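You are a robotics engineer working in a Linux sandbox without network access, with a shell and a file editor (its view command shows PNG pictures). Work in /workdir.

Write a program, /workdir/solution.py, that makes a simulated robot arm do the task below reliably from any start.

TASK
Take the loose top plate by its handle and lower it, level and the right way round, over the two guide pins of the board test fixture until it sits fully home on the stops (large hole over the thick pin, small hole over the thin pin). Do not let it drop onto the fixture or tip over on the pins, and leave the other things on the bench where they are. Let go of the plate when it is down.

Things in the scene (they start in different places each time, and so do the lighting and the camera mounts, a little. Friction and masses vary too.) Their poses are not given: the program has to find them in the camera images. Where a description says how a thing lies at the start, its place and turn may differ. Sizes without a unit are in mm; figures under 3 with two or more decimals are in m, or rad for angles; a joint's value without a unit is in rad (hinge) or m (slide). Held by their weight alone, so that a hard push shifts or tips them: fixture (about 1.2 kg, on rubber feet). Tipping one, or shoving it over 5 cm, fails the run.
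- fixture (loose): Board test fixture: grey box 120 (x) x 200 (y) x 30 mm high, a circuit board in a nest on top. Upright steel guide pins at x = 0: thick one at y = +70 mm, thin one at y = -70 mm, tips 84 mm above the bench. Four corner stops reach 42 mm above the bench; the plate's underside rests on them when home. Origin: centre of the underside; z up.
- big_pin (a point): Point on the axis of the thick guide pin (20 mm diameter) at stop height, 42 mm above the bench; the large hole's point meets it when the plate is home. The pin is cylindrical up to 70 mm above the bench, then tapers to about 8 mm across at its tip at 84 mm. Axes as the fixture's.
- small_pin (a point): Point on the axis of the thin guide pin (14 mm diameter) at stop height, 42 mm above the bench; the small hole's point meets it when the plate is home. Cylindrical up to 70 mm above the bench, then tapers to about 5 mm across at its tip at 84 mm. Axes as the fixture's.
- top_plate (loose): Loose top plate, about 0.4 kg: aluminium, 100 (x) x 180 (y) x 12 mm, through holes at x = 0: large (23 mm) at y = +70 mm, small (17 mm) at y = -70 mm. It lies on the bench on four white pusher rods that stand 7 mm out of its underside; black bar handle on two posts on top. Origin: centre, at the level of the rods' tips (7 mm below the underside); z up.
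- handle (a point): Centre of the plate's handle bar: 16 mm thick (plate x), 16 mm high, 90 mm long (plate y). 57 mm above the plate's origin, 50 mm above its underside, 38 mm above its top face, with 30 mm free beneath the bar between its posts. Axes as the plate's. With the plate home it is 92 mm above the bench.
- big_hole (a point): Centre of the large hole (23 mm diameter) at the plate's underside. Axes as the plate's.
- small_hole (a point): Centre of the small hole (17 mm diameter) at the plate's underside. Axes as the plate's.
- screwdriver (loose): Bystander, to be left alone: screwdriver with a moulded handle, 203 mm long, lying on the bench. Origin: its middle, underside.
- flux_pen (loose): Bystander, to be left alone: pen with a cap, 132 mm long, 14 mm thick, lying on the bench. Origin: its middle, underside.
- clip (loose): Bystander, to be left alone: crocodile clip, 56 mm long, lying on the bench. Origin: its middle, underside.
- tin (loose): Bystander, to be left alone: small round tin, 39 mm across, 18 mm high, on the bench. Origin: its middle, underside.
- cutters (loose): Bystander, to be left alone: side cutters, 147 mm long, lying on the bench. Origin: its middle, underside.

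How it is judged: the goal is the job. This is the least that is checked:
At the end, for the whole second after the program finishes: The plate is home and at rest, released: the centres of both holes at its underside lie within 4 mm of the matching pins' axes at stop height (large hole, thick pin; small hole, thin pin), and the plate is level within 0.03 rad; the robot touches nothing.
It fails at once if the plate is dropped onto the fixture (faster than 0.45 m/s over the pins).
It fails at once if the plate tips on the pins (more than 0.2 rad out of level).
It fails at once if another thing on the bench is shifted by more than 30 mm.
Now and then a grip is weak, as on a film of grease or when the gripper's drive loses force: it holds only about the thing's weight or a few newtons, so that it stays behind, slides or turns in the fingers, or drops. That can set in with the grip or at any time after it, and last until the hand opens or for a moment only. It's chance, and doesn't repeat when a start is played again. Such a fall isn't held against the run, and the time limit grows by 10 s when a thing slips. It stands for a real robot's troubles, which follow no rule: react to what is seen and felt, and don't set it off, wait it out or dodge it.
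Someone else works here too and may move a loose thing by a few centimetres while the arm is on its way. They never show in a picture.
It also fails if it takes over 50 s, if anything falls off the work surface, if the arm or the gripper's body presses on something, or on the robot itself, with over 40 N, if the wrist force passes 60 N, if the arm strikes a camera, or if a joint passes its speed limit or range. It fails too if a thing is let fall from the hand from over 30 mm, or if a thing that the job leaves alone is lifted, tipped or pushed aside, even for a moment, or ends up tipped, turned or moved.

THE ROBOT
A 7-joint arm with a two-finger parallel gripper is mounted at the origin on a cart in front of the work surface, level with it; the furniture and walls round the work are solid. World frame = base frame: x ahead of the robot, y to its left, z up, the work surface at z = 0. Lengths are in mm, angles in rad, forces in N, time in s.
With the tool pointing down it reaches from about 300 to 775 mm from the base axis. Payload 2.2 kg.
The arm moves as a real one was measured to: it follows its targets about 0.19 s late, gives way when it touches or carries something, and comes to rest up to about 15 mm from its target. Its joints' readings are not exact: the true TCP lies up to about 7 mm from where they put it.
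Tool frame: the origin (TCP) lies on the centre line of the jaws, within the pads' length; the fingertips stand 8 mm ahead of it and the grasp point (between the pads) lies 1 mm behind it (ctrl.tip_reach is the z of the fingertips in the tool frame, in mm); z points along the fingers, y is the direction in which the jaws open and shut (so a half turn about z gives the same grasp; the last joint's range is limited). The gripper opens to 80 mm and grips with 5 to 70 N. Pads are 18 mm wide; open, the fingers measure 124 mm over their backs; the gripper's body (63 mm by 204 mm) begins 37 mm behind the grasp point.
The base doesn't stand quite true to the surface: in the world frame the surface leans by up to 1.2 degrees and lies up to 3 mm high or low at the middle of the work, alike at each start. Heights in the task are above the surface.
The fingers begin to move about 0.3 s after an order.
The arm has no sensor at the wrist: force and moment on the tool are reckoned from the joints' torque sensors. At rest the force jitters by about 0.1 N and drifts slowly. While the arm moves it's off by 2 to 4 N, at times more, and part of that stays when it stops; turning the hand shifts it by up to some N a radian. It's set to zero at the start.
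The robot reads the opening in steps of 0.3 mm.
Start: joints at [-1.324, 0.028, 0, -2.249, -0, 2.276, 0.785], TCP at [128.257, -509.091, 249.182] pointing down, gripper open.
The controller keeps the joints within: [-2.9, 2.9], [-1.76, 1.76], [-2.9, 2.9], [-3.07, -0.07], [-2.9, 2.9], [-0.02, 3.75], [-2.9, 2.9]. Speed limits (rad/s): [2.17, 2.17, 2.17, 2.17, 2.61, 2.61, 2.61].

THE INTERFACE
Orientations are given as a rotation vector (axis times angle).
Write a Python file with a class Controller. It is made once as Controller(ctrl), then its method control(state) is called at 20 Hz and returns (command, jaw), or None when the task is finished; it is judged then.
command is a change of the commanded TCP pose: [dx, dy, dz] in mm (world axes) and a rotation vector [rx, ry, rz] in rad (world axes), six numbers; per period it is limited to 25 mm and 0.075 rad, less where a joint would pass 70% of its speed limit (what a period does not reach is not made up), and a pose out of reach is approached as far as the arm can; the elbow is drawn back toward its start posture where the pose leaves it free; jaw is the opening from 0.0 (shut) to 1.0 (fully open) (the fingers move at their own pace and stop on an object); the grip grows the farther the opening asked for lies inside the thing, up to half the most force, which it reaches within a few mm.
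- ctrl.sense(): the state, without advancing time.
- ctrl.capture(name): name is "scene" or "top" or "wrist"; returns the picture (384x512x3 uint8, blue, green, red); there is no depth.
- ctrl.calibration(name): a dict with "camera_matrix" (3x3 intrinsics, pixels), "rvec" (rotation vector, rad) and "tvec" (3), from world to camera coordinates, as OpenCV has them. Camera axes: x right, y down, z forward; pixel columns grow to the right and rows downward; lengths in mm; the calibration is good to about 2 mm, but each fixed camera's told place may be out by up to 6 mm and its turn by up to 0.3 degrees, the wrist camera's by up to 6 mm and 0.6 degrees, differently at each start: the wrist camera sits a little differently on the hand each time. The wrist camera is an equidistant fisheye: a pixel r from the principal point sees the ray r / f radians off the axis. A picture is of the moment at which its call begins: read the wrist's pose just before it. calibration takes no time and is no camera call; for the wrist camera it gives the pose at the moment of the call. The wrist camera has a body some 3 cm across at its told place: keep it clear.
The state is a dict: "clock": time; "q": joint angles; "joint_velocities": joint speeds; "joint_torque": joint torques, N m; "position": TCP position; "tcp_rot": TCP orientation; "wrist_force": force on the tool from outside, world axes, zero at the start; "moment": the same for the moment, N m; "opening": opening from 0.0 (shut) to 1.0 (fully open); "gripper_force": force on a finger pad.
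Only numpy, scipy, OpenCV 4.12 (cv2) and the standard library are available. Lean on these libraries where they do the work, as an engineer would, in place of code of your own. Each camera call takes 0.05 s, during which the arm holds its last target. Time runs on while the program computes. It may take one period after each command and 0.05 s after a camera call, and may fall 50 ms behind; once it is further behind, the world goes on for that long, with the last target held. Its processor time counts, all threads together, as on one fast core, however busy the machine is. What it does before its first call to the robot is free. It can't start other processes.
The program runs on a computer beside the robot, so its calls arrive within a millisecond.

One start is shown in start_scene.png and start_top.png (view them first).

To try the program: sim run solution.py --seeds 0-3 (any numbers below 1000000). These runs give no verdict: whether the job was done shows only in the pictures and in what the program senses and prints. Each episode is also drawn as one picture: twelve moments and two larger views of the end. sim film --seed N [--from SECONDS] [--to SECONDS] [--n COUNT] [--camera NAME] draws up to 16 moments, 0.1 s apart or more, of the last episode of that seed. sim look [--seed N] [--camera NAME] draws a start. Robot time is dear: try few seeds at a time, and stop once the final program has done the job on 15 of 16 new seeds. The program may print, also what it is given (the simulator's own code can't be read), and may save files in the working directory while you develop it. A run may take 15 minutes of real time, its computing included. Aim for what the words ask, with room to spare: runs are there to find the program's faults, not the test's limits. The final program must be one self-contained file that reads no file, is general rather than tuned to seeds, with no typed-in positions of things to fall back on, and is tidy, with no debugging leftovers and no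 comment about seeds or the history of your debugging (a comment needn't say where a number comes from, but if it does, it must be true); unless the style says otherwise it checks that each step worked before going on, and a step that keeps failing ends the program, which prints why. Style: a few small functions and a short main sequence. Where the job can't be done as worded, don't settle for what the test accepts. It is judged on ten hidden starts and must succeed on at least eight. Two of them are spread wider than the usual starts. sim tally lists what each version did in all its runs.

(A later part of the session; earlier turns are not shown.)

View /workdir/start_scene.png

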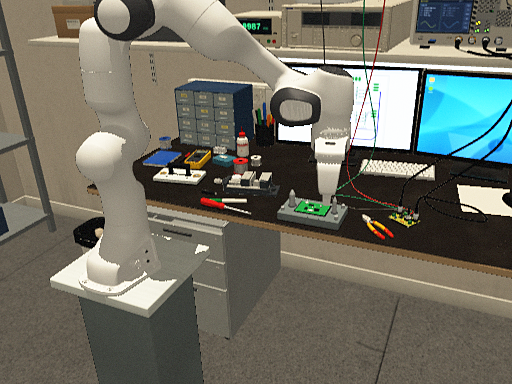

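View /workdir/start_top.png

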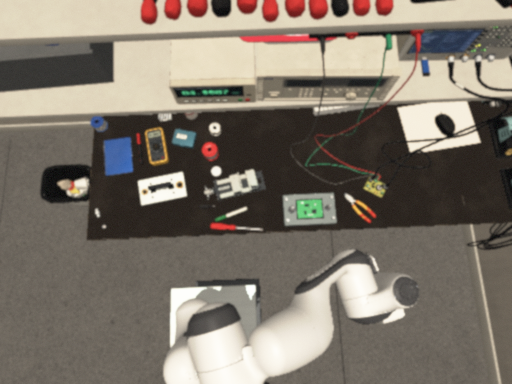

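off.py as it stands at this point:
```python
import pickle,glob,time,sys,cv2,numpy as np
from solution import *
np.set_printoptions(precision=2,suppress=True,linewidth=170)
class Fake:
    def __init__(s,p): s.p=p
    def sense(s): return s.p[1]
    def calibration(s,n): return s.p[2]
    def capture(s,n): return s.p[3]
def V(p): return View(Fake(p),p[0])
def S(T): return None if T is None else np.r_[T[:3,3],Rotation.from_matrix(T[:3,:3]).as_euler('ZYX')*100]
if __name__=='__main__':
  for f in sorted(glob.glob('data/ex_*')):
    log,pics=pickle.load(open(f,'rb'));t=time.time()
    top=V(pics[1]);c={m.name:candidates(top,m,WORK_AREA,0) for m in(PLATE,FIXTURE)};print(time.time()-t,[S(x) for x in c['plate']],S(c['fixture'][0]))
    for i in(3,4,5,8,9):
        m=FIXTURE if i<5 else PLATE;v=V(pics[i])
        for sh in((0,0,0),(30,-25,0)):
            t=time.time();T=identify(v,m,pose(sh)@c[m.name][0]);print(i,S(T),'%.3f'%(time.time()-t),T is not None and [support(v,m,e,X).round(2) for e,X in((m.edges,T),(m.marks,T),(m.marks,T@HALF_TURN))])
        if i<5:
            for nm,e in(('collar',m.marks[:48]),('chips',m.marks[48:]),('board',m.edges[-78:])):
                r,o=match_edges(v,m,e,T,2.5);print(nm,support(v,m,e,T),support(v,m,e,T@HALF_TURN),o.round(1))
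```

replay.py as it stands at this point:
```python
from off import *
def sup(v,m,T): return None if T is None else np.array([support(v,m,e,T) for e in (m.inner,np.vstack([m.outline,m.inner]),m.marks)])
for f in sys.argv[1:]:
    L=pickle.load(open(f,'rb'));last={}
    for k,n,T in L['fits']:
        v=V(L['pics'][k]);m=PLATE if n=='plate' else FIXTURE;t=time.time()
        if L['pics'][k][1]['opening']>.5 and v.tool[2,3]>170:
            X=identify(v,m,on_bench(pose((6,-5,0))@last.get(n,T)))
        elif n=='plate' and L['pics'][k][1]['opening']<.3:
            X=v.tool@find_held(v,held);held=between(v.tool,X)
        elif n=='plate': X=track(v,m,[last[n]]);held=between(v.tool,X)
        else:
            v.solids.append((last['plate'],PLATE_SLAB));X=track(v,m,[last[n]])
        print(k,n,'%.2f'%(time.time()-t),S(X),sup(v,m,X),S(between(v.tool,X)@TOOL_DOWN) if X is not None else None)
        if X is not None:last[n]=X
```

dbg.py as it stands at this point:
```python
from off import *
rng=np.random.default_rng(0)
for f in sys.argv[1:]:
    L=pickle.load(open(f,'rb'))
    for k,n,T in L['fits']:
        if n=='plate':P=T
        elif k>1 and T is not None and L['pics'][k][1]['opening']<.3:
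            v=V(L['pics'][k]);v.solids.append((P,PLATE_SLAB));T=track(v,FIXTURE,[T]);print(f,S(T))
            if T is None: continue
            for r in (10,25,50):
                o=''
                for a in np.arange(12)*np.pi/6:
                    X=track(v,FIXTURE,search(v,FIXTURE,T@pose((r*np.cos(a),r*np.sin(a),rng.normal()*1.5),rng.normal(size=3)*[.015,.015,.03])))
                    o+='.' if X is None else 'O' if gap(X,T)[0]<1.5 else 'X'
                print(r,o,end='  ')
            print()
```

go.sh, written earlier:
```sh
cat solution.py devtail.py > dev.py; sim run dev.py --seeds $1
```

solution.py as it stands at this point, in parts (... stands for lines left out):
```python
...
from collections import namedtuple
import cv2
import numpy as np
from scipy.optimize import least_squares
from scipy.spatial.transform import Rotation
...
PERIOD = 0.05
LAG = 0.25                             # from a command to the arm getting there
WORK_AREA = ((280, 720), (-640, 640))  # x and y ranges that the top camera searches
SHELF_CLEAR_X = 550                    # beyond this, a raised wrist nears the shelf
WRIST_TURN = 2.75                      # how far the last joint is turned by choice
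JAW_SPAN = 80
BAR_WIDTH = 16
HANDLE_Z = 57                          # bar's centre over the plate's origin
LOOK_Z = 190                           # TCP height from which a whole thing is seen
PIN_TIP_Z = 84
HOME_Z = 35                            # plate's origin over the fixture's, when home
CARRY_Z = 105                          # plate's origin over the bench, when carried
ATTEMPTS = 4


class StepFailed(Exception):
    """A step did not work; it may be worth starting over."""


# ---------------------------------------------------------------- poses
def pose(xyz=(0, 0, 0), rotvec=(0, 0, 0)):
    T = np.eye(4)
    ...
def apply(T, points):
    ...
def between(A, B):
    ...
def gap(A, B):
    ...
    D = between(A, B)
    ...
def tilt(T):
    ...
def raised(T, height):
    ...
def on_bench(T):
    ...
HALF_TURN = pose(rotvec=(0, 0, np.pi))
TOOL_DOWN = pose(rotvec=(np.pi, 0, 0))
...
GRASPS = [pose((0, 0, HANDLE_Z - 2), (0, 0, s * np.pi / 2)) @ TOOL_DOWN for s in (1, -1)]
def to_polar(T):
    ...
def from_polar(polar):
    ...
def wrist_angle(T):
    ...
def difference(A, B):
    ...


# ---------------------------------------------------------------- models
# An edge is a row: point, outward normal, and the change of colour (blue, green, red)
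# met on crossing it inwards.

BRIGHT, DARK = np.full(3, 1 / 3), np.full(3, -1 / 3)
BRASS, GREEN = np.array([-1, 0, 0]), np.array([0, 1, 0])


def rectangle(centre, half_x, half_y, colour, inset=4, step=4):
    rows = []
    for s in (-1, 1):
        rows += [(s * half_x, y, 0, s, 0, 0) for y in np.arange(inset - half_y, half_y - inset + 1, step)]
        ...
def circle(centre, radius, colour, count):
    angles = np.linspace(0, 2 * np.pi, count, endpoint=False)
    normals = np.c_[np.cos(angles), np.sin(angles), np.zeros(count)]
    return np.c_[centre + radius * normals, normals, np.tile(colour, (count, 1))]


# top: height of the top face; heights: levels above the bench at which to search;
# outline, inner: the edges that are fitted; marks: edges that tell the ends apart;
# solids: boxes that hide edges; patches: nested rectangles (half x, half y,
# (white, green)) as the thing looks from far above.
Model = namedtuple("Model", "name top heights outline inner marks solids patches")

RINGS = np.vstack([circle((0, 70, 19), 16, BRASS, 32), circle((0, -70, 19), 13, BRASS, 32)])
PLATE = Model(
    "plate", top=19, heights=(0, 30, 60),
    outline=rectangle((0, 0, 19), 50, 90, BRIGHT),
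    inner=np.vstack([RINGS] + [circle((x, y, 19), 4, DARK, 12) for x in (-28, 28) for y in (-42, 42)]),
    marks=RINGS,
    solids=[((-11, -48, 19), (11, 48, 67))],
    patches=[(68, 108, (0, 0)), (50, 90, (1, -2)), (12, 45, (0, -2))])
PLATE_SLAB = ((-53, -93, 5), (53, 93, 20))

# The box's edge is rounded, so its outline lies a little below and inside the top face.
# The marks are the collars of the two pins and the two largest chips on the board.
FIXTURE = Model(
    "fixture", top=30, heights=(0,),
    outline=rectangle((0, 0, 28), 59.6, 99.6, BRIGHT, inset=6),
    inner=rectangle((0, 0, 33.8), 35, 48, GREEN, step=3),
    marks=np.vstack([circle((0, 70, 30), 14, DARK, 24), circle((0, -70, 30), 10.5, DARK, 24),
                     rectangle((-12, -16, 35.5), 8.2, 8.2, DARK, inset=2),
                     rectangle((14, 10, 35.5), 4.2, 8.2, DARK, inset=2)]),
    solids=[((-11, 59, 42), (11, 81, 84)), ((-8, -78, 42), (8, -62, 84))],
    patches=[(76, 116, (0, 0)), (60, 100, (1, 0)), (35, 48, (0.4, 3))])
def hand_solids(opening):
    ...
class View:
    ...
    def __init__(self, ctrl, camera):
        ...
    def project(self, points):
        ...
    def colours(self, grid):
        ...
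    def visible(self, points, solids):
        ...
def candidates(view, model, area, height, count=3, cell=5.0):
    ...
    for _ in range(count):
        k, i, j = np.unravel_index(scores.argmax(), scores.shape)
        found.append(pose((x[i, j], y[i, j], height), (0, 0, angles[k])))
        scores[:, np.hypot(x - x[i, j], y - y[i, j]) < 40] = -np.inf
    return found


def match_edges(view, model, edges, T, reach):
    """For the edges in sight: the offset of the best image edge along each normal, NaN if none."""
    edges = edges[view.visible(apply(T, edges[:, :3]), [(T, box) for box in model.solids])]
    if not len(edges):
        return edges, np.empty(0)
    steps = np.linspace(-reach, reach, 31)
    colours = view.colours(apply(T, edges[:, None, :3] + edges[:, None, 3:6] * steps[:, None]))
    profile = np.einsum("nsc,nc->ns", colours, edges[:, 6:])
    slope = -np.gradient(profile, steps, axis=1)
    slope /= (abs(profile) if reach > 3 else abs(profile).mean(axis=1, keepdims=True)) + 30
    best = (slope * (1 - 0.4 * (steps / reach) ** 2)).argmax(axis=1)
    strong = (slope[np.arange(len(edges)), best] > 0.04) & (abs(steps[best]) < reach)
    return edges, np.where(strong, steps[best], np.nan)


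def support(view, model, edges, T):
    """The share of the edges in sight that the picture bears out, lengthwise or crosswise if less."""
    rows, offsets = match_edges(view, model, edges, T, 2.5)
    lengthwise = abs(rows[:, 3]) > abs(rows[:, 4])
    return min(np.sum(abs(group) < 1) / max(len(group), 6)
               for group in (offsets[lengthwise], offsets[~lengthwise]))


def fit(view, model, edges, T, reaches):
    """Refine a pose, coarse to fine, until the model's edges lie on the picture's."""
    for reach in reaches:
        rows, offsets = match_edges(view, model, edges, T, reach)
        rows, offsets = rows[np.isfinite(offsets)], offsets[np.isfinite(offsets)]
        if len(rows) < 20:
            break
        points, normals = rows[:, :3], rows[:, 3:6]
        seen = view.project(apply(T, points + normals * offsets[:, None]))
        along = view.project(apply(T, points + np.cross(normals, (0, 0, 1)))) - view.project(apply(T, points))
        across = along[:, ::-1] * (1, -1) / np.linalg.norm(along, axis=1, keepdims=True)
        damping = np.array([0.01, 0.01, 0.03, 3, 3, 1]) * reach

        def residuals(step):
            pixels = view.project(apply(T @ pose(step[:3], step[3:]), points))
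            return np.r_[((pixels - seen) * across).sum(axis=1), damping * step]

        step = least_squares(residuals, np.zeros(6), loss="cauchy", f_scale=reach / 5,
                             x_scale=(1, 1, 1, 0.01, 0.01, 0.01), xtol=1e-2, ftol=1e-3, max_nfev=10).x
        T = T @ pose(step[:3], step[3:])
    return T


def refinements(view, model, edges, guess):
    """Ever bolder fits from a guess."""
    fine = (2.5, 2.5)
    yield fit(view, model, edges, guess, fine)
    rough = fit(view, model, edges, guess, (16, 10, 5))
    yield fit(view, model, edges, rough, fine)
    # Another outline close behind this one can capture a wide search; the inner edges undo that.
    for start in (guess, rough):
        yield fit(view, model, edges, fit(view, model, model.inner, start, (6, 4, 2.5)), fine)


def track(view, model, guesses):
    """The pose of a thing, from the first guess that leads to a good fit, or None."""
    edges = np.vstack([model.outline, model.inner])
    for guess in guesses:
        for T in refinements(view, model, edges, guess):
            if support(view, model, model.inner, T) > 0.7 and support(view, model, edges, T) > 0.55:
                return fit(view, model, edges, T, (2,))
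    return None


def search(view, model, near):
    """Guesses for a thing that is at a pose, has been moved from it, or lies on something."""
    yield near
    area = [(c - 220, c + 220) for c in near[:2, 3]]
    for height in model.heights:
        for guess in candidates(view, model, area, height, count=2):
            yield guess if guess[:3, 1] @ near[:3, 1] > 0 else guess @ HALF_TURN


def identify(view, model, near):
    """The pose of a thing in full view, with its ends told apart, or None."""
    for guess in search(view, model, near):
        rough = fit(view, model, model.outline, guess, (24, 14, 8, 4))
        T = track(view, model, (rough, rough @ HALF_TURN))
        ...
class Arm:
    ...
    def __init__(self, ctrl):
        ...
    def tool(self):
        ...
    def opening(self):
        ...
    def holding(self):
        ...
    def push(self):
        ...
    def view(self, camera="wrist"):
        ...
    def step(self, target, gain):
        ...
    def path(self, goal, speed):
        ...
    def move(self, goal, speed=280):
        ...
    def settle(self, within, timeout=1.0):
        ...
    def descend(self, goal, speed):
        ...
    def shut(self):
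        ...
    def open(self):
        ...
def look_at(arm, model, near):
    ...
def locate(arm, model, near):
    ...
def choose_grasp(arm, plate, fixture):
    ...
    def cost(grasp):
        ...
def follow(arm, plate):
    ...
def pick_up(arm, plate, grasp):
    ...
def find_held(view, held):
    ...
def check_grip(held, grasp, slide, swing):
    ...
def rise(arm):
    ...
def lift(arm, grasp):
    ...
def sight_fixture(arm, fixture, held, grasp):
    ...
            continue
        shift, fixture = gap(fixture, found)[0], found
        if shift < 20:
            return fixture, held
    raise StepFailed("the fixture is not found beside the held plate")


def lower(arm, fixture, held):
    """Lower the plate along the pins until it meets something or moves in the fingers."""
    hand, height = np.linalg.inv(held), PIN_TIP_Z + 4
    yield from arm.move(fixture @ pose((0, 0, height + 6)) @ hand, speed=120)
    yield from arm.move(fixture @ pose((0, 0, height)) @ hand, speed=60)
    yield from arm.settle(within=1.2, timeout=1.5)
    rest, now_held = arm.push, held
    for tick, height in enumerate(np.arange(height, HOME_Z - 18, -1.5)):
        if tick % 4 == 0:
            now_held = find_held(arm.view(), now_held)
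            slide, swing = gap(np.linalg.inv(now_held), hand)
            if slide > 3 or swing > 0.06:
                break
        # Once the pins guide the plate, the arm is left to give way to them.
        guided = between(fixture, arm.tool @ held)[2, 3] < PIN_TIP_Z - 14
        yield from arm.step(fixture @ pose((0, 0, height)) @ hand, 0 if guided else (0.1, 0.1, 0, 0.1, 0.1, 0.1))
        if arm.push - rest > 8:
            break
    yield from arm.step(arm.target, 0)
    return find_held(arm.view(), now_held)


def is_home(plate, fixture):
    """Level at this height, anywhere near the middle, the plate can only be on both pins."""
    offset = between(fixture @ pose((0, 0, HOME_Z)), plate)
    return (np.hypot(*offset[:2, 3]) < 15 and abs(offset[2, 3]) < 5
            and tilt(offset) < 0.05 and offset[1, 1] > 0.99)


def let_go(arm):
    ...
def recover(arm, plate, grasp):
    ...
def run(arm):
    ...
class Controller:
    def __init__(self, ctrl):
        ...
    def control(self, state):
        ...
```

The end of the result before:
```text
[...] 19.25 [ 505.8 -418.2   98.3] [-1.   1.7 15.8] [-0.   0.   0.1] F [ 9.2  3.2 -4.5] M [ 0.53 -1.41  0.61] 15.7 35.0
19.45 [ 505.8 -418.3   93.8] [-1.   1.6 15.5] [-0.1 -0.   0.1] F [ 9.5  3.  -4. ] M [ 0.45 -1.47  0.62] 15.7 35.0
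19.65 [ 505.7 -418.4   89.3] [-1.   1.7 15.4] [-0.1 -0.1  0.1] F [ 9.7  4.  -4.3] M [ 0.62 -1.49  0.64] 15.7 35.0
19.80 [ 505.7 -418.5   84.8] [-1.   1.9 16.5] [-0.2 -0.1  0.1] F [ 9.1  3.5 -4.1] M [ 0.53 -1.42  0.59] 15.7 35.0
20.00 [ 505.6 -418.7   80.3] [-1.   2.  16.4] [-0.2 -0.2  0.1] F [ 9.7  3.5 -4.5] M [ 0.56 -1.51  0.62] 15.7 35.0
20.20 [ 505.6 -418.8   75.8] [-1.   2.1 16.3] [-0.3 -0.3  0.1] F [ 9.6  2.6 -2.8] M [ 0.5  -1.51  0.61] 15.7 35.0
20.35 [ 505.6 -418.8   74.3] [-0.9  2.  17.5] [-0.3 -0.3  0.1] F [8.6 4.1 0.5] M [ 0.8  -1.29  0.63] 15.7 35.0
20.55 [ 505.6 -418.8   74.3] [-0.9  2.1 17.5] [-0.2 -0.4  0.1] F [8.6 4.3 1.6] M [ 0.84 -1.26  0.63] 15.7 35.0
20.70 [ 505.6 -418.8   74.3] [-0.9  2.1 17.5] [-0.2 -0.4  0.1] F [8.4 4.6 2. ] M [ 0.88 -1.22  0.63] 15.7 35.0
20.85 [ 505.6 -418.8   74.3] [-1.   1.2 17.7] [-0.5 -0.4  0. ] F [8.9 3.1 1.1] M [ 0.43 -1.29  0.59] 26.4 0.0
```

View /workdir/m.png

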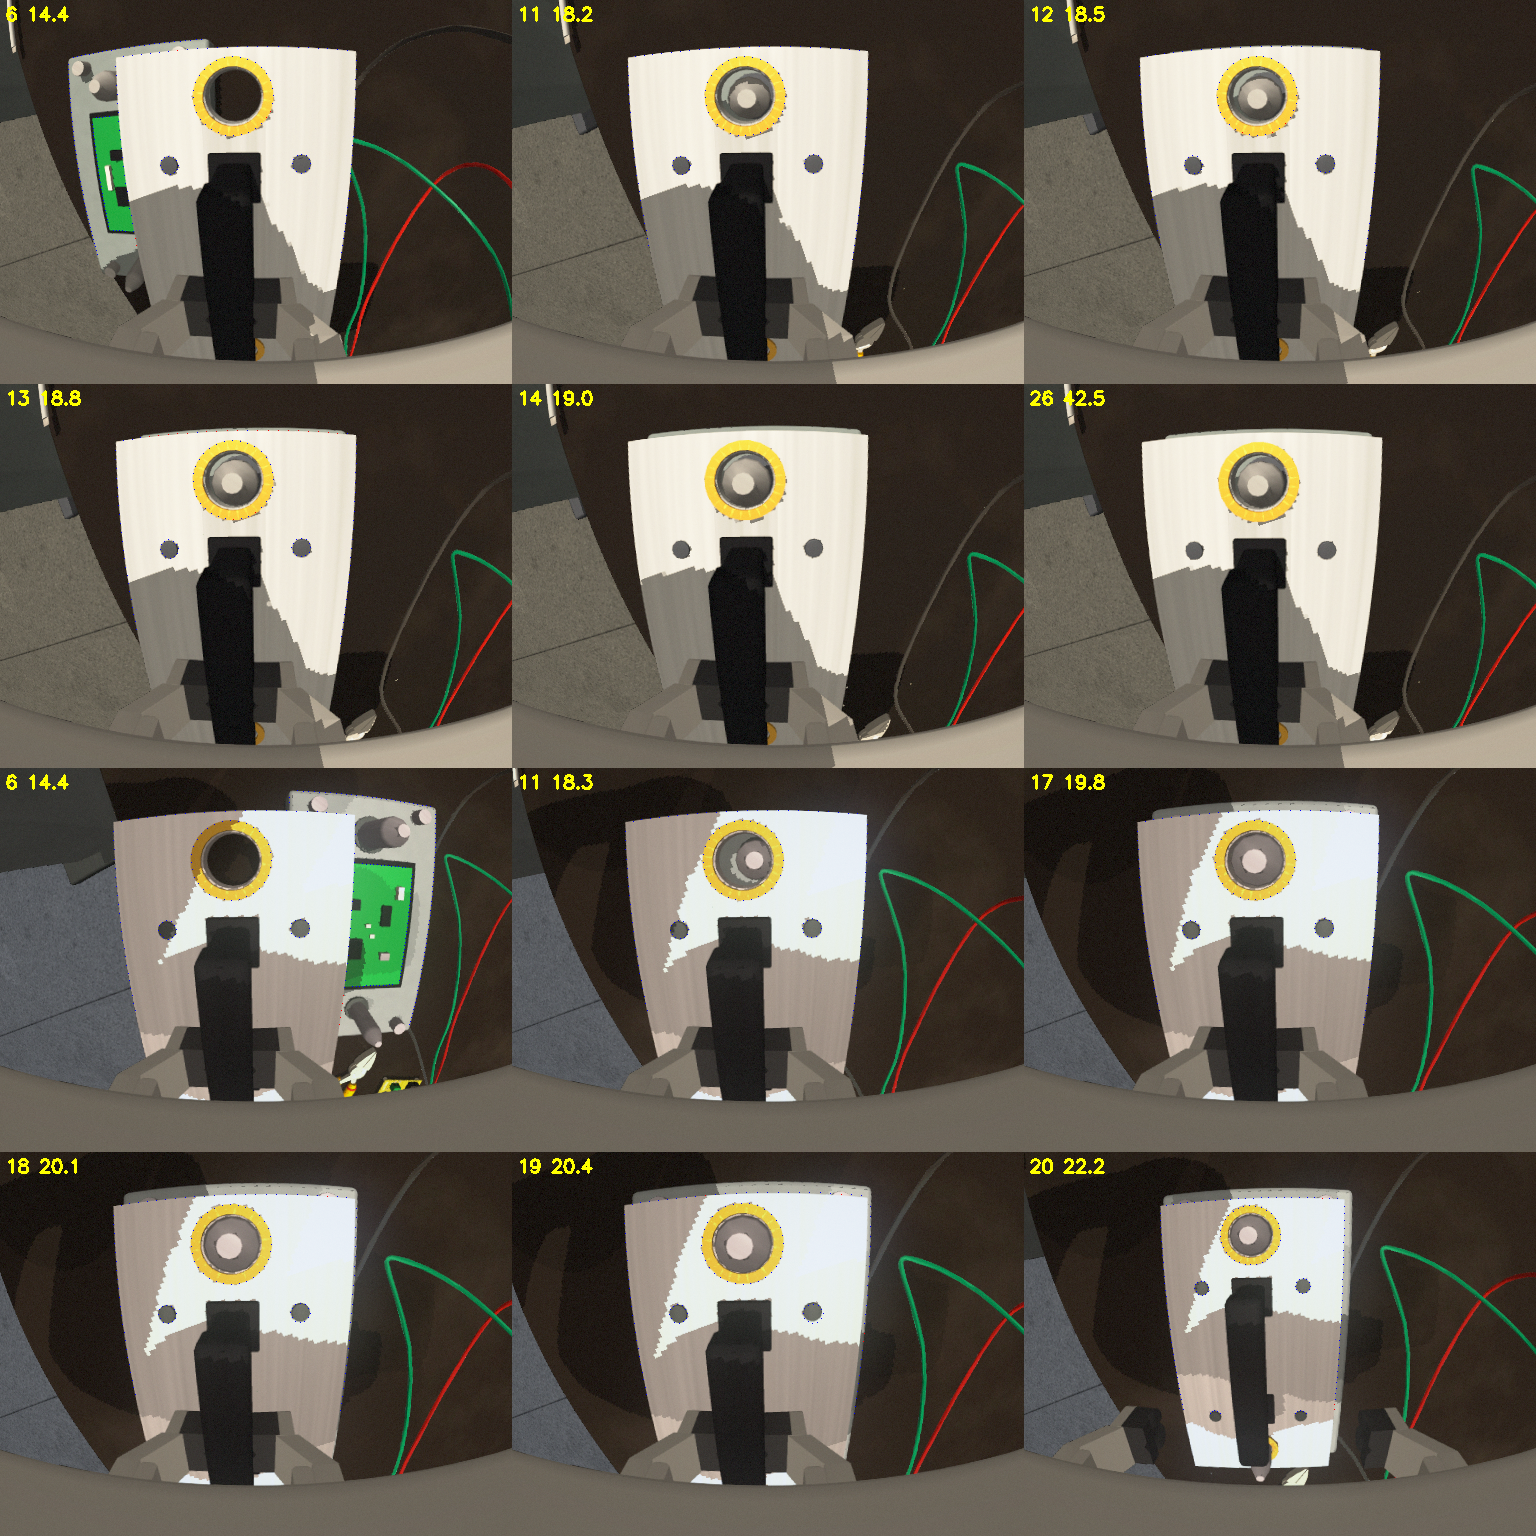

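```bash
cd /workdir; python3 - <<'E'
s=open('solution.py').read()
def rep(a,b):
    global s
    assert s.count(a)==1,a
    s=s.replace(a,b)
def section(a,b,new):
    global s
    i=s.index(a);j=s.index(b,i) if b else len(s)
    s=s[:i]+new+s[j:]
rep("ATTEMPTS = 4\n","TIGHT = 1.3                            # edge search that is too short to reach a neighbour\nATTEMPTS = 4\n")
rep('''    best = (slope * (1''','''    if reach <= TIGHT:  # light and shade may reverse an edge's contrast
        slope = np.maximum(slope, -slope / 2)
    best = (slope * (1''')
rep('''    rows, offsets = match_edges(view, model, edges, T, 2.5)
''','''    rows, offsets = match_edges(view, model, edges, T, TIGHT)
''')
section('def refinements','def search','''def refinements(view, model, edges, guess):
    """Ever bolder fits from a guess.

    An outline close behind the model's can capture a wide search; the inner edges undo that.
    """
    yield guess
    yield fit(view, model, model.inner, guess, (4, 2.5))
    rough = fit(view, model, edges, guess, (16, 10, 5, 2.5))
    yield rough
    yield fit(view, model, model.inner, rough, (6, 4, 2.5))


def track(view, model, guesses):
    """The pose of a thing, from the first guess that leads to a good fit, or None."""
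    edges = np.vstack([model.outline, model.inner])
    for guess in guesses:
        best, best_score = None, 0
        for T in refinements(view, model, edges, guess):
            T = fit(view, model, edges, T, (TIGHT, TIGHT))
            inner, whole = support(view, model, model.inner, T), support(view, model, edges, T)
            if inner > 0.7 and whole > 0.55 and inner + whole > best_score:
                best, best_score = T, inner + whole
            if best_score > 1.75:
                break
        if best is not None:
            return best
    return None


''')
section('def lower','def is_home','''def lower(arm, fixture, held):
    """Lower the plate along the pins until it meets something or moves in the fingers."""
    hand, start = np.linalg.inv(held), PIN_TIP_Z + 12
    yield from arm.move(fixture @ pose((0, 0, start)) @ hand, speed=120)
    yield from arm.settle(within=2.5, timeout=1.2)
    rest, now_held = arm.push, held
    for tick, height in enumerate(np.arange(start, HOME_Z - 25, -1.6)):
        if tick % 5 == 0:
            now_held = find_held(arm.view(), now_held)
            slide, swing = gap(np.linalg.inv(now_held), hand)
            if slide > 4 or swing > 0.07:
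                break
        # Once the pins guide the plate, and then the stops bear it, the arm is left to give way.
        reached = between(fixture, arm.tool @ held)[2, 3]
        gain = np.full(6, 0.1 * (reached > PIN_TIP_Z - 16))
        gain[2] = 0.1 * (reached > HOME_Z + 8)
        yield from arm.step(fixture @ pose((0, 0, height)) @ hand, gain)
        if arm.push - rest > 8:
            break
    yield from arm.step(arm.target, 0)
    return find_held(arm.view(), now_held)


''')
open('solution.py','w').write(s)
E
cat > replay.py <<'E'
from off import *
def sup(v,m,T): return None if T is None else np.array([support(v,m,e,T) for e in (m.inner,np.vstack([m.outline,m.inner]),m.marks)]+[support(v,m,m.marks,T@HALF_TURN)])
for f in sys.argv[1:]:
    L=pickle.load(open(f,'rb'));last={};seen=set();H=[];print(f)
    for k,n,T in L['fits']:
        if (k,n) in seen: continue
        seen.add((k,n))
        v=V(L['pics'][k]);m=PLATE if n=='plate' else FIXTURE;t=time.time();op=L['pics'][k][1]['opening']
        if op>.5 and v.tool[2,3]>170:
            X=identify(v,m,on_bench(pose((6,-5,0))@(T if k<18 else last[n])))
        elif n=='plate' and op<.3:
            X=v.tool@find_held(v,held);held=between(v.tool,X);last[n]=X;H.append(np.r_[S(held@TOOL_DOWN),sup(v,m,X)[:2],time.time()-t]);continue
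        elif n=='plate': X=track(v,m,search(v,m,last[n]));held=between(v.tool,X)
        else:
            v.solids.append((last['plate'],PLATE_SLAB));X=track(v,m,search(v,m,last[n]))
        print(k,n,'%.2f'%(time.time()-t),S(X),sup(v,m,X))
        if X is not None:last[n]=X
    H=np.array(H);print('held range',np.ptp(H[:,:6],axis=0),'min sup',H[:,6:8].min(0),'t',H[:,8].mean().round(3),H[:,8].max().round(2))
E
python3 replay.py data/run_*; python3 dbg.py data/run_*
```

```text
data/run_28850.pkl
1 fixture 0.13 [533.55 159.44   0.42   4.68   0.61  -2.5 ] [1.   0.99 1.   0.26]
2 plate 0.09 [ 419.41 -328.77    9.84   94.22    1.3    -1.13] [1. 1. 1. 0.]
3 plate 0.12 [ 418.38 -325.13    8.08   94.16    2.24   -1.24] [1.   0.97 1.   1.  ]
4 plate 0.03 [ 418.52 -324.61    7.95   94.35    1.88   -1.22] [1.   0.97 1.   0.56]
6 fixture 0.03 [534.04 159.32   0.03   4.59   0.38  -2.16] [1.   0.96 1.   0.1 ]
20 plate 0.04 [532.66 160.03  35.4    4.58   0.02  -2.14] [1.   0.98 1.   0.69]
held range [0.33 0.32 1.17 0.19 1.39 1.52] min sup [0.96 0.97] t 0.044 0.06
data/run_41514.pkl
1 fixture 0.14 [517.77 251.28  -2.85  34.1    1.41  -1.36] [1.   1.   1.   0.29]
2 plate 0.10 [ 403.28 -334.25    7.57  281.35   -0.48    2.39] [1.   1.   1.   0.06]
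3 plate 0.04 [ 403.88 -333.72    6.86  281.55    0.68    1.94] [1. 1. 1. 0.]
4 plate 0.03 [ 403.99 -333.32    6.6   281.55    0.4     2.17] [1. 1. 1. 0.]
6 fixture 0.11 [522.74 256.92  -3.03  34.35   0.34  -1.88] [1.   1.   0.83 0.17]
19 plate 0.21 [524.15 257.24  34.04  33.87  -1.    -2.06] [0.9  0.92 0.79 0.  ]
20 plate 0.20 [524.41 257.17  33.23  33.7   -0.9   -2.2 ] [0.9  0.92 0.79 0.08]
held range [0.2  0.48 0.49 0.19 1.13 0.69] min sup [0.93 0.96] t 0.046 0.07
data/run_50015.pkl
1 fixture 0.10 [ 446.93 -356.17    5.76  -35.02    0.1    -2.59] [1.   1.   0.96 0.09]
2 plate 0.10 [ 457.01  178.44   -1.89 -172.22   -1.15    0.48] [0.98 0.99 0.96 0.5 ]
3 plate 0.06 [ 457.06  178.28   -2.98 -172.16   -3.27    0.28] [0.93 0.98 0.88 0.94]
4 plate 0.08 [ 456.9   178.63   -3.78 -172.09   -2.17    0.89] [1.   1.   1.   0.88]
6 fixture 0.13 [ 450.13 -363.43    5.47  -34.93   -0.12   -2.02] [1.   1.   0.33 0.  ]
15 plate 0.08 [ 457.71  176.97   -1.69 -171.35   -1.97    0.41] [1.   1.   1.   0.58]
16 plate 0.03 [ 457.56  177.4    -2.79 -171.23   -2.8     0.51] [0.95 0.98 0.88 0.88]
17 plate 0.03 [ 457.25  177.97   -3.49 -171.33   -3.21    0.91] [0.93 0.97 0.88 0.75]
19 fixture 0.03 [ 449.99 -363.33    5.25  -34.66    0.54   -2.77] [1.   1.   0.67 0.  ]
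held range [1.21 0.48 0.59 1.09 2.21 1.63] min sup [0.93 0.77] t 0.052 0.24
data/run_51378.pkl
1 fixture 0.09 [442.44 212.32  -4.96 -19.52   0.38  -1.77] [1.   1.   0.96 0.22]
2 plate 0.13 [ 495.11 -399.2     4.67  166.59    2.63    0.93] [1.   1.   1.   0.21]
3 plate 0.26 [ 484.75 -393.95    2.84  166.68    2.08    1.13] [1.   1.   1.   0.88]
4 plate 0.05 [ 484.63 -393.63    2.19  166.63    1.77    1.49] [0.93 0.97 0.88 0.69]
6 fixture 0.04 [442.83 212.91  -6.85 -18.84   1.1   -2.51] [1.   0.96 0.67 0.17]
20 plate 0.04 [443.63 213.77  29.91 -19.41  -1.39  -1.8 ] [1.   0.99 1.   0.88]
held range [0.29 0.37 0.8  0.31 1.68 0.79] min sup [1.   0.94] t 0.038 0.08
data/run_51536.pkl
1 fixture 0.10 [ 470.76 -428.36    9.96  -40.41   -1.27   -2.43] [1.   1.   1.   0.13]
2 plate 0.07 [ 461.89  173.32    0.74 -223.3     0.48    0.85] [1.   1.   1.   0.46]
3 plate 0.03 [ 460.89  172.57   -0.29 -223.31   -0.79    0.8 ] [1.   1.   1.   0.75]
4 plate 0.02 [ 460.46  172.15   -0.73 -223.21   -1.33    1.01] [1.   1.   1.   0.44]
6 fixture 0.19 [ 473.3  -433.34   10.29  -40.12    1.51   -3.39] [1. 1. 0. 0.]
19 plate 0.62 [ 474.48 -433.56   45.81  -40.71   -0.27   -2.36] [0.9  0.93 0.79 0.56]
held range [0.42 0.25 0.71 0.19 0.86 1.33] min sup [1.  0.9] t 0.041 0.13
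data/run_62573.pkl
1 fixture 0.10 [ 502.77 -423.05    2.26  -34.9    -0.19   -1.99] [1.   1.   1.   0.33]
2 plate 0.11 [472.21 221.18  -7.02 -46.97  -0.45  -1.6 ] [1.   1.   1.   0.43]
3 plate 0.04 [472.01 221.13  -8.01 -46.9   -1.11  -1.9 ] [1.  1.  1.  0.5]
4 plate 0.03 [472.06 221.33  -8.45 -46.79  -1.25  -1.65] [1.   1.   1.   0.38]
6 fixture 0.14 [ 505.72 -421.83    2.26  -34.93   -0.08   -2.99] [1.  1.  1.  0.2]
20 plate 0.03 [ 505.18 -419.32   37.88  -34.7    -1.27   -2.56] [1.   0.98 1.   0.62]
held range [0.62 0.41 1.   0.16 1.52 1.33] min sup [1.   0.93] t 0.041 0.05
data/run_28850.pkl [534.12 159.36   0.01   4.63   0.15  -1.99]
10 OOOOOOOOOOOO  25 OOOOOOOOOOOO  50 OOOOOOOOOOOO  
data/run_41514.pkl [522.74 256.96  -3.26  34.24   0.32  -1.8 ]
10 OOOOOOOOOOOO  25 XOXOOOOOOOXO  50 OOXOOOOOOOOO  
data/run_50015.pkl [ 450.14 -363.4     5.44  -34.81   -0.04   -2.21]
10 OOOOOOOOOOOO  25 XOOXOOOOOOOO  50 OOXXOOXOOOOO  
data/run_50015.pkl [ 449.99 -363.34    5.27  -34.73    0.31   -2.79]
10 OOOOOOOOOOOO  25 XOXOOOOOOOOO  50 OOXXOOXOOOOO  
data/run_51378.pkl [443.14 212.77  -6.73 -19.14   0.93  -2.24]
10 OOOOOOOOOOOO  25 OOOOOOOOOOOO  50 OOOOOOOOOOOO  
data/run_51536.pkl [ 473.07 -433.17    9.5   -40.11    1.2    -3.27]
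10 OOOOOOOOOOOO  25 OOOOOOOOOOOO  50 OOOXOOOOOOOO  
data/run_62573.pkl [ 505.81 -421.82    2.2   -34.77   -0.15   -2.7 ]
10 OOOOOOOOOOOO  25 OXOXOXOOOOOO  50 OXOOOOOOOOOO
```

```bash
cd /workdir; python3 - <<'E'
s=open('solution.py').read()
def rep(a,b):
    global s
    assert s.count(a)==1,a
    s=s.replace(a,b)
rep('''    if reach <= TIGHT:  # light and shade may reverse an edge's contrast
        slope = np.maximum(slope, -slope / 2)
''','')
rep("def support(view, model, edges, T):","def support(view, model, edges, T, reach=2.5):")
rep("match_edges(view, model, edges, T, TIGHT)\n","match_edges(view, model, edges, T, reach)\n")
rep("support(view, model, edges, T)\n","support(view, model, edges, T, TIGHT)\n")
rep("whole > 0.55","whole > 0.45")
open('solution.py','w').write(s)
E
sed -i "s/^                    o+=/                    if X is not None and gap(X,T)[0]>1.5: print('\\\\n  X',S(between(T,X)),support(v,FIXTURE,FIXTURE.inner,X),support(v,FIXTURE,FIXTURE.outline,X))\n                    o+=/" dbg.py
sed -i 's/\[support(v,m,e,T) for e in (m.inner,np.vstack(\[m.outline,m.inner\]),m.marks)\]/[support(v,m,m.inner,T),support(v,m,np.vstack([m.outline,m.inner]),T,TIGHT),support(v,m,m.marks,T)]/' replay.py
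python3 replay.py data/run_* & python3 dbg.py data/run_* > dbg.txt; wait; cat dbg.txt
```

```text
data/run_28850.pkl
1 fixture 0.10 [533.55 159.44   0.42   4.68   0.61  -2.5 ] [1.   0.99 0.97 0.13]
2 plate 0.07 [ 419.41 -328.77    9.84   94.22    1.3    -1.13] [1. 1. 1. 0.]
3 plate 0.09 [ 418.38 -325.13    8.08   94.16    2.24   -1.24] [1.   0.97 1.   0.  ]
4 plate 0.03 [ 418.52 -324.61    7.95   94.35    1.88   -1.22] [1.   0.97 1.   0.  ]
6 fixture 0.03 [534.03 159.32   0.08   4.63   0.42  -2.09] [1.   0.96 0.93 0.  ]
20 plate 0.06 [532.72 160.02  35.54   4.67  -0.16  -2.23] [1.   0.96 1.   0.  ]
held range [0.36 0.31 1.2  0.28 1.36 1.76] min sup [0.93 0.97] t 0.039 0.07
data/run_41514.pkl
1 fixture 0.18 [517.77 251.28  -2.85  34.1    1.41  -1.36] [1.   1.   0.97 0.03]
2 plate 0.16 [ 403.28 -334.25    7.57  281.35   -0.48    2.39] [1. 1. 1. 0.]
3 plate 0.07 [ 403.88 -333.72    6.86  281.55    0.68    1.94] [0.96 1.   0.94 0.  ]
4 plate 0.07 [ 403.99 -333.32    6.6   281.55    0.4     2.17] [0.96 1.   0.94 0.  ]
6 fixture 0.20 [522.74 256.92  -3.03  34.35   0.34  -1.88] [1.   1.   0.83 0.  ]
19 plate 0.36 [524.15 257.24  34.04  33.87  -1.    -2.06] [0.88 0.92 0.75 0.  ]
20 plate 0.53 [524.43 257.15  33.32  33.7   -0.94  -2.17] [0.83 0.94 0.75 0.  ]
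held range [0.2  0.48 0.49 0.19 1.13 0.69] min sup [0.89 0.96] t 0.078 0.12
data/run_50015.pkl
1 fixture 0.10 [ 446.93 -356.17    5.76  -35.02    0.1    -2.59] [1.   1.   0.91 0.  ]
2 plate 0.10 [ 457.01  178.44   -1.89 -172.22   -1.15    0.48] [0.96 0.99 0.96 0.  ]
3 plate 0.03 [ 457.06  178.28   -2.98 -172.16   -3.27    0.28] [0.83 0.98 0.69 0.  ]
4 plate 0.04 [ 456.9   178.63   -3.78 -172.09   -2.17    0.89] [0.82 1.   0.69 0.19]
6 fixture 0.12 [ 450.13 -363.43    5.47  -34.93   -0.12   -2.02] [1.   1.   0.33 0.  ]
15 plate 0.10 [ 457.71  176.97   -1.69 -171.35   -1.97    0.41] [0.96 1.   0.92 0.  ]
16 plate 0.03 [ 457.56  177.4    -2.79 -171.23   -2.8     0.51] [0.88 0.98 0.69 0.  ]
17 plate 0.04 [ 457.25  177.97   -3.49 -171.33   -3.21    0.91] [0.82 0.97 0.69 0.19]
19 fixture 0.02 [ 449.99 -363.33    5.25  -34.66    0.54   -2.77] [1.  1.  0.5 0. ]
held range [1.17 0.48 0.68 1.07 1.97 1.6 ] min sup [0.82 0.83] t 0.043 0.06
data/run_51378.pkl
1 fixture 0.12 [442.44 212.32  -4.96 -19.52   0.38  -1.77] [0.95 1.   0.89 0.  ]
2 plate 0.14 [ 495.11 -399.2     4.67  166.59    2.63    0.93] [0.98 1.   0.96 0.  ]
3 plate 0.25 [ 484.75 -393.95    2.84  166.68    2.08    1.13] [1. 1. 1. 0.]
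4 plate 0.05 [ 484.63 -393.63    2.19  166.63    1.77    1.49] [0.93 0.97 0.88 0.  ]
6 fixture 0.05 [442.83 212.91  -6.85 -18.84   1.1   -2.51] [1.   0.96 0.67 0.  ]
20 plate 0.05 [443.63 213.77  29.91 -19.41  -1.39  -1.8 ] [1.   0.99 1.   0.  ]
held range [0.29 0.37 0.8  0.31 1.68 0.79] min sup [1.   0.94] t 0.047 0.07
data/run_51536.pkl
1 fixture 0.09 [ 470.76 -428.36    9.96  -40.41   -1.27   -2.43] [1.   1.   0.96 0.  ]
2 plate 0.12 [ 461.89  173.32    0.74 -223.3     0.48    0.85] [1. 1. 1. 0.]
3 plate 0.05 [ 460.89  172.57   -0.29 -223.31   -0.79    0.8 ] [0.96 1.   0.94 0.  ]
4 plate 0.05 [ 460.46  172.15   -0.73 -223.21   -1.33    1.01] [0.93 1.   0.94 0.06]
6 fixture 0.15 [ 473.3  -433.34   10.29  -40.12    1.51   -3.39] [1. 1. 0. 0.]
19 plate 0.26 [ 474.9  -433.81   45.38  -40.55   -3.07   -3.37] [0.9  0.91 0.79 0.  ]
held range [0.54 0.27 0.78 0.29 0.71 1.97] min sup [0.89 0.79] t 0.056 0.17
data/run_62573.pkl
1 fixture 0.12 [ 502.77 -423.05    2.26  -34.9    -0.19   -1.99] [1.   1.   1.   0.17]
2 plate 0.13 [472.21 221.18  -7.02 -46.97  -0.45  -1.6 ] [0.98 1.   0.96 0.  ]
3 plate 0.05 [472.01 221.13  -8.01 -46.9   -1.11  -1.9 ] [1. 1. 1. 0.]
4 plate 0.04 [472.06 221.33  -8.45 -46.79  -1.25  -1.65] [1. 1. 1. 0.]
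6 fixture 0.06 [ 505.19 -421.94    2.15  -35.23    0.52   -2.73] [1.   0.97 0.67 0.1 ]
20 plate 0.05 [ 505.16 -419.33   37.85  -34.68   -1.25   -2.42] [1.   0.98 1.   0.  ]
held range [0.61 0.39 0.97 0.29 1.9  1.27] min sup [0.96 0.93] t 0.05 0.06
data/run_28850.pkl [534.12 159.36   0.01   4.63   0.15  -1.99]
10 OOOOOOOOOOOO  25 OOOOOOOOOOOO  50 OOOOOOOOOOOO  
data/run_41514.pkl [522.74 256.96  -3.26  34.24   0.32  -1.8 ]
10 OOOOOOOOOOOO  25 OOOOOOOOOOOO  50 OOOOOOOOOOOO  
data/run_50015.pkl [ 450.14 -363.4     5.44  -34.81   -0.04   -2.21]
10 OOOOOOOOOOOO  
  X [-1.53  0.01 -1.13  0.67  2.49 -0.02] 1.0 0.5681818181818182
25 XOOOOOOOOOOO  50 OOOOOOOOOOOO  
data/run_50015.pkl [ 449.99 -363.34    5.27  -34.73    0.31   -2.79]
10 OOOOOOOOOOOO  
  X [-1.64  0.1  -1.72  0.58  3.35  0.61] 1.0 0.5869565217391305

  X [ 35.55  25.34  53.3    7.67 -16.78  -8.9 ] 0.75 0.0
25 XOXOOOOOOOOO  50 OOOOOOOOOOOO  
data/run_51378.pkl [443.14 212.77  -6.73 -19.14   0.93  -2.24]
10 OOOOOOOOOOOO  25 OOOOOOOOOOOO  50 OOOOOOOOOOOO  
data/run_51536.pkl [ 473.07 -433.17    9.5   -40.11    1.2    -3.27]
10 OOOOOOOOOOOO  25 OOOOOOOOOOOO  
  X [-20.32  49.97   1.8    0.48   3.61  -0.48] 0.7096774193548387 0.16666666666666666
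50 OOOOXOOOOOOO  
data/run_62573.pkl [ 505.81 -421.82    2.2   -34.77   -0.15   -2.7 ]
10 OOOOOOOOOOOO  25 OOOOOOOOOOOO  50 OOOOOOOOOOOO
```

```bash
cd /workdir; python3 - <<'E'
s=open('solution.py').read()
def rep(a,b):
    global s
    assert s.count(a)==1,a
    s=s.replace(a,b)
rep("np.array([-1, 0, 0])","np.array([-1, 0, 1])")
rep("whole > 0.45","whole > model.needed")
rep('"name top heights outline','"name top heights needed outline')
rep("heights=(0, 30, 60),","heights=(0, 30, 60), needed=0.45,")
rep("heights=(0,),","heights=(0,), needed=0.75,")
rep('''# outline, inner: the edges that are fitted; marks: edges that tell the ends apart;
# solids: boxes that hide edges; patches: nested rectangles (half x, half y,
# (white, green)) as the thing looks from far above.''','''# needed: share of its edges that must show; outline, inner: the edges that are fitted;
# marks: edges that tell the ends apart; solids: boxes that hide edges; patches: nested
# rectangles (half x, half y, (white, green)) as the thing looks from far above.''')
open('solution.py','w').write(s)
E
python3 replay.py data/run_* | grep -v fixture; sh go.sh 2,6,7,8
```

```text
data/run_28850.pkl
2 plate 0.10 [ 419.41 -328.73    9.86   94.25    0.99   -1.03] [1. 1. 1. 0.]
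3 plate 0.14 [ 418.32 -325.13    8.21   94.22    2.68   -1.03] [1.   0.97 1.   0.  ]
4 plate 0.04 [ 418.54 -324.63    7.98   94.37    1.95   -1.27] [1.   0.97 1.   0.  ]
20 plate 0.05 [532.71 160.03  35.45   4.63  -0.37  -2.1 ] [1.   0.96 1.   0.  ]
held range [0.39 0.32 1.05 0.17 1.68 1.54] min sup [0.96 0.96] t 0.062 0.09
data/run_41514.pkl
2 plate 0.14 [ 403.29 -334.28    7.52  281.37   -0.26    2.62] [1. 1. 1. 0.]
3 plate 0.06 [ 403.88 -333.73    6.86  281.55    0.62    1.92] [1. 1. 1. 0.]
4 plate 0.06 [ 404.   -333.28    6.49  281.54    0.47    1.91] [1. 1. 1. 0.]
19 plate 0.32 [524.07 257.23  34.02  33.84  -0.36  -1.8 ] [0.88 0.89 0.75 0.  ]
20 plate 0.63 [524.36 257.15  33.29  33.63  -0.49  -2.11] [0.81 0.93 0.67 0.  ]
held range [0.19 0.51 0.75 0.22 0.92 0.87] min sup [0.96 0.98] t 0.064 0.08
data/run_50015.pkl
2 plate 0.16 [ 457.    178.46   -2.04 -172.17   -1.36    0.16] [0.98 1.   1.   0.  ]
3 plate 0.06 [ 457.08  178.3    -3.1  -172.19   -3.18    0.38] [0.94 1.   1.   0.  ]
4 plate 0.06 [ 456.9   178.62   -3.78 -172.06   -1.95    0.83] [0.93 1.   1.   0.  ]
15 plate 0.16 [ 457.73  176.9    -1.77 -171.32   -2.63    0.27] [1. 1. 1. 0.]
16 plate 0.06 [ 457.55  177.42   -2.79 -171.21   -2.57    0.41] [0.97 1.   1.   0.  ]
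17 plate 0.07 [ 457.24  177.98   -3.49 -171.31   -2.8     0.89] [0.96 1.   1.   0.06]
held range [1.21 0.52 0.48 1.   1.71 1.67] min sup [0.96 0.83] t 0.07 0.09
data/run_51378.pkl
2 plate 0.17 [ 495.09 -399.18    4.66  166.58    2.37    0.95] [1. 1. 1. 0.]
3 plate 0.32 [ 484.73 -393.98    2.88  166.63    2.1     0.89] [1. 1. 1. 0.]
4 plate 0.06 [ 484.6  -393.62    2.23  166.57    2.03    1.43] [1.   1.   1.   0.12]
20 plate 0.06 [443.6  213.77  29.86 -19.33  -1.09  -1.86] [1.   0.99 1.   0.  ]
held range [0.28 0.38 0.74 0.3  1.56 0.76] min sup [1.   0.92] t 0.064 0.1
data/run_51536.pkl
2 plate 0.16 [ 461.87  173.3     0.77 -223.32    0.06    0.85] [1. 1. 1. 0.]
3 plate 0.07 [ 460.95  172.55   -0.36 -223.34   -0.88    1.07] [0.96 1.   0.94 0.  ]
4 plate 0.06 [ 460.51  172.16   -0.75 -223.26   -1.35    1.1 ] [0.96 1.   1.   0.  ]
19 plate 0.37 [ 474.59 -433.65   45.39  -40.59   -1.2    -2.53] [0.88 0.91 0.75 0.  ]
held range [0.46 0.24 0.87 0.23 0.54 1.89] min sup [0.93 0.79] t 0.077 0.24
data/run_62573.pkl
2 plate 0.15 [472.22 221.18  -7.02 -46.98  -0.54  -1.63] [0.98 1.   0.96 0.  ]
3 plate 0.05 [472.02 221.15  -8.12 -46.9   -1.34  -1.77] [1. 1. 1. 0.]
4 plate 0.05 [472.02 221.3   -8.31 -46.89  -1.49  -1.72] [1. 1. 1. 0.]
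20 plate 0.06 [ 505.15 -419.31   37.79  -34.67   -0.94   -2.47] [1.   0.98 1.   0.  ]
held range [0.63 0.44 0.88 0.18 1.75 1.33] min sup [1.   0.93] t 0.062 0.07
seed 2: ran (21.15 s, 0.05 s of it while the program computed)
  peaks (forces smoothed over 0.04 s; joint_speed as a share of its limit): {'wrist_N': 5.43, 'joint_speed': 0.5}; upsets: ['top_plate was moved 19 mm at 3.8 s']
  printed:
     0.05 look_at q7 0.79 open 80.1 F [0. 0. 0.]
     1.90     track 1 fixture [ 446.9 -356.2    5.8  279.1   -0.3    2.6] in tool [ -2.2  -2.1 182.8 159.3  -0.9   3. ]
     1.90     identify 1 fixture [ 446.9 -356.2    5.8  -35.1    0.3   -2.6] in tool [  -2.2   -2.1  182.8 -154.8    0.9   -3. ]
     1.90 look_at q7 2.05 open 80.1 F [-0.3 -1.5 -1.4]
     4.35     track 2 plate [ 457.   178.5   -2.  -172.2   -1.4    0.3] in tool [ 16.9   9.4 191.9 151.9   3.3  -0.4]
     4.35     identify 2 plate [ 457.   178.5   -2.  -172.2   -1.4    0.3] in tool [ 16.9   9.4 191.9 151.9   3.3  -0.4]
     4.35 pick_up q7 1.38 open 80.1 F [0.9 1.6 0.1]
     5.50     track 3 plate [ 457.1  178.3   -3.1 -172.1   -2.6    0.5] in tool [  2.1  -1.8  98.1 158.1   1.6   1.7]
     6.90     track 4 plate [ 456.8  178.6   -3.6 -172.1   -2.4    0.6] in tool [ -1.3  -0.2  54.5 157.2  -0.4  -0. ]
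     8.05 lift q7 1.46 open 15.7 F [-1.9  1.2  2.3]
     9.40 rise q7 1.41 open 15.7 F [ 0.2  1.7 -4.8]
    10.35 sight_fixture q7 1.37 open 15.7 F [-0.3  2.  -5. ]
    14.10     track 6 fixture [ 450.1 -363.5    5.5  -34.6    0.2   -2.7] in tool [  8.6 -83.1 157.8 156.9  -0.4  -0.6]
    14.10 lower q7 -1.10 open 15.7 F [-2.1  2.9 -6.1]
    15.40     track 7 plate [ 452.1 -357.9  102.6  -35.     1.3   -0.2] in tool [ -2.    1.4  54.6 157.1  -0.9  -0.2]
    16.60     track 11 plate [ 447.7 -359.3   78.6  -33.5    0.2   -2.3] in tool [ -2.1   1.3  54.5 157.2  -0.8  -0.3]
    17.80     track 15 plate [ 448.8 -361.9   45.5  -34.6   -1.3   -2. ] in tool [ -2.    1.4  54.4 157.5   0.2   0.3]
    18.05 let_go q7 -1.11 open 15.7 F [-3.5  2.3 -1. ]
    19.85     track 17 plate [ 449.5 -362.2   41.3  -34.6   -1.3   -2.3] in tool [  1.3  -7.4 103.8 157.3  -1.    0.2]
    The plate is home.
    data/run_50015.pkl
seed 6: ran (21.95 s, 0.05 s of it while the program computed)
  peaks (forces smoothed over 0.04 s; joint_speed as a share of its limit): {'wrist_N': 6.35, 'joint_speed': 0.4}
  printed:
     0.10 look_at q7 0.79 open 80.1 F [0. 0. 0.]
     1.95     track 1 fixture [ 523.8 -395.1   10.7  302.5    0.     1.7] in tool [  0.7   0.9 175.3 153.    1.1   1.8]
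     1.95     identify 1 fixture [ 523.8 -395.1   10.7  -11.7   -0.    -1.7] in tool [   0.7    0.9  175.3 -161.1   -1.1   -1.8]
     1.95 look_at q7 1.91 open 80.1 F [ 1.4  0.  -0.4]
     4.95     track 2 plate [462.6 205.8   2.1 209.2   1.5   0.9] in tool [   6.5    0.   186.2 -158.6   -1.     0.9]
     4.95     identify 2 plate [462.6 205.8   2.1 209.2   1.5   0.9] in tool [   6.5    0.   186.2 -158.6   -1.     0.9]
     4.95 pick_up q7 0.74 open 80.1 F [-8.8 -3.3 -0.2]
     6.20     track 3 plate [462.6 205.7   1.3 209.4   1.5   1. ] in tool [   3.2    0.3  101.  -156.3   -0.7    0.5]
     7.95     track 4 plate [462.6 205.7   0.8 209.4   1.7   0.7] in tool [  -2.2   -1.1   53.6 -156.9    0.6   -0.4]
     9.10 lift q7 0.81 open 15.7 F [-8.7 -3.3  3.3]
    10.45 rise q7 0.75 open 15.7 F [-8.9 -4.6 -5.3]
    11.35 sight_fixture q7 0.73 open 15.7 F [-7.6 -5.1 -4.2]
    14.30     track 6 fixture [ 524.4 -395.8   11.4  -11.6   -0.2   -2. ] in tool [  22.   -86.8  156.8 -155.3    0.3    1.2]
    14.30 lower q7 1.70 open 15.7 F [ 0.2 -1.4 -6.3]
    16.50     track 7 plate [ 527.  -395.4  104.8  -11.6   -0.1   -2.1] in tool [  -2.4    3.1   53.1 -157.3   -0.    -0.1]
    17.70     track 11 plate [ 520.3 -391.3   87.5  -11.8    1.3   -1.4] in tool [  -2.3    3.    53.1 -157.2   -0.4   -0.1]
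    18.90     track 15 plate [ 522.8 -393.1   51.5  -11.6   -0.    -2. ] in tool [  -2.5    3.    53.1 -157.3    0.1    0. ]
    19.15 let_go q7 1.81 open 15.7 F [ 0.5  0.2 -0.9]
    20.65     track 17 plate [ 522.6 -393.2   47.3  -11.8    0.8   -1.8] in tool [  -9.1   12.9  101.6 -157.2   -3.4    1.5]
    The plate is home.
    data/run_1710.pkl
seed 7: ran (23.9 s, 0.15 s of it while the program computed)
  peaks (forces smoothed over 0.04 s; joint_speed as a share of its limit): {'wrist_N': 4.86, 'joint_speed': 0.24}
  printed:
     0.20 look_at q7 0.79 open 80.1 F [0. 0. 0.]
     3.85     track 1 fixture [510.2 182.7  -1.2 290.8  -0.3   2.5] in tool [   0.2    9.4  190.3 -152.2    1.     3.2]
     3.85     identify 1 fixture [510.2 182.7  -1.2 -23.3   0.3  -2.5] in tool [  0.2   9.4 190.3 161.9  -1.   -3.2]
     3.85 look_at q7 -0.17 open 80.1 F [-5.9 -3.3 -1.8]
     7.05     track 2 plate [ 465.2 -395.5    9.2 -271.2   -1.8    1.8] in tool [  4.7  11.1 177.9 168.8   1.4   0.9]
     7.05     identify 2 plate [ 465.2 -395.5    9.2 -271.2   -1.8    1.8] in tool [  4.7  11.1 177.9 168.8   1.4   0.9]
     7.05 pick_up q7 1.07 open 80.1 F [-1.   0.4  0.3]
     7.95     track 3 plate [ 465.7 -395.4    8.6 -271.2   -2.4    1.5] in tool [  3.6  -0.2  99.8 157.7  -0.7   1.5]
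     9.50     track 4 plate [ 466.  -395.1    8.  -271.1   -2.     1.7] in tool [  1.   -0.3  55.2 156.8  -0.1   0.2]
    10.65 lift q7 1.21 open 15.7 F [-2.1  2.1  1.5]
    12.00 rise q7 1.23 open 15.7 F [-0.3 -0.4 -5.4]
    12.85 sight_fixture q7 1.23 open 15.7 F [ 0.5  0.8 -4.8]
    16.10     track 6 fixture [510.3 183.1  -1.  -23.1  -0.5  -2.5] in tool [ 23.4  85.6 159.8 154.2   2.4  -1. ]
    16.10 lower q7 -0.09 open 15.7 F [-6.1 -2.8 -3.7]
    18.25     track 7 plate [512.3 185.1  92.7 -22.9  -0.9  -2.8] in tool [  0.4  -0.7  55.1 156.7   0.6   0.2]
    19.45     track 11 plate [507.8 182.3  74.1 -22.8  -0.5  -3.8] in tool [  0.4  -0.7  55.  156.8   1.    0.3]
    20.65     track 15 plate [509.3 183.4  39.6 -22.8  -1.2  -3. ] in tool [  0.3  -0.4  54.4 156.7   1.3  -0.1]
    20.90 let_go q7 -0.13 open 15.7 F [-5.7 -1.  -1. ]
    22.60     track 17 plate [510.6 183.5  34.2 -23.2  -1.8  -2.4] in tool [ -2.6  -6.9 105.7 156.9  -0.3  -0.8]
    The plate is home.
    data/run_21122.pkl
seed 8: ran (23.47 s, 0.07 s of it while the program computed)
  peaks (forces smoothed over 0.04 s; joint_speed as a share of its limit): {'wrist_N': 6.67, 'joint_speed': 0.31}; upsets: ['top_plate was moved 16 mm at 4.8 s']
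  printed:
     0.12 look_at q7 0.79 open 80.1 F [0. 0. 0.]
     1.97     track 1 fixture [ 507.6 -372.9    7.8   20.8    1.3   -1.7] in tool [   2.1   -3.2  179.1 -159.9   -1.3   -2.2]
     1.97     identify 1 fixture [ 507.6 -372.9    7.8   20.8    1.3   -1.7] in tool [   2.1   -3.2  179.1 -159.9   -1.3   -2.2]
     1.97 look_at q7 1.59 open 80.1 F [ 0.8  1.5 -0.2]
     5.57     track 2 plate [464.9 184.2  -0.3 297.6   0.3   1.8] in tool [  14.1   13.1  188.8 -159.8   -1.1    1.9]
     5.57     identify 2 plate [464.9 184.2  -0.3 297.6   0.3   1.8] in tool [  14.1   13.1  188.8 -159.8   -1.1    1.9]
     5.57 pick_up q7 -0.22 open 80.1 F [10.2 10.5 -0.2]
     6.82     track 3 plate [464.1 184.6  -1.4 297.7   1.1   1.9] in tool [   1.2    2.5  100.6 -156.5   -1.5    1.2]
     8.57     track 4 plate [463.6 184.8  -1.5 297.8   1.5   2.2] in tool [  -0.2   -3.    53.4 -156.8    0.1   -0.4]
     9.72 lift q7 -0.11 open 15.7 F [ 9.7 10.   1.3]
    11.02 rise q7 -0.15 open 15.7 F [10.3  9.5 -3.3]
    11.92 sight_fixture q7 -0.19 open 15.7 F [ 9.6  9.8 -3.4]
    15.52     track 6 fixture [ 507.8 -374.2    7.    21.     0.4   -1.8] in tool [  24.8  -88.   158.9 -155.6    1.3    0.2]
    15.52 lower q7 1.35 open 15.7 F [ 0.6  1.  -3.5]
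    17.67     track 7 plate [ 510.5 -372.9  100.3   21.    -0.    -1.3] in tool [  -0.7   -1.1   53.4 -157.5   -0.2   -1.1]
    18.87     track 11 plate [ 504.  -370.    82.8   21.     1.4   -0.2] in tool [  -0.8   -1.1   53.4 -157.5   -0.4   -0.8]
    20.07     track 15 plate [ 507.2 -371.1   47.2   21.     0.6   -1.2] in tool [  -0.8   -1.1   53.4 -157.5   -0.3   -0.8]
    20.62 let_go q7 1.49 open 15.7 F [-1.7  2.8  5.1]
    22.17     track 18 plate [ 507.  -371.6   43.5   20.6    1.1   -2.3] in tool [  -9.1    5.    92.9 -157.2   -2.8    0.1]
    The plate is home.
    data/run_71932.pkl
seed 2 drawn, picture: /workdir/pics/film_14_2.png
seed 6 drawn, picture: /workdir/pics/film_14_6.png
seed 7 drawn, picture: /workdir/pics/film_14_7.png
seed 8 drawn, picture: /workdir/pics/film_14_8.png
4 run
```

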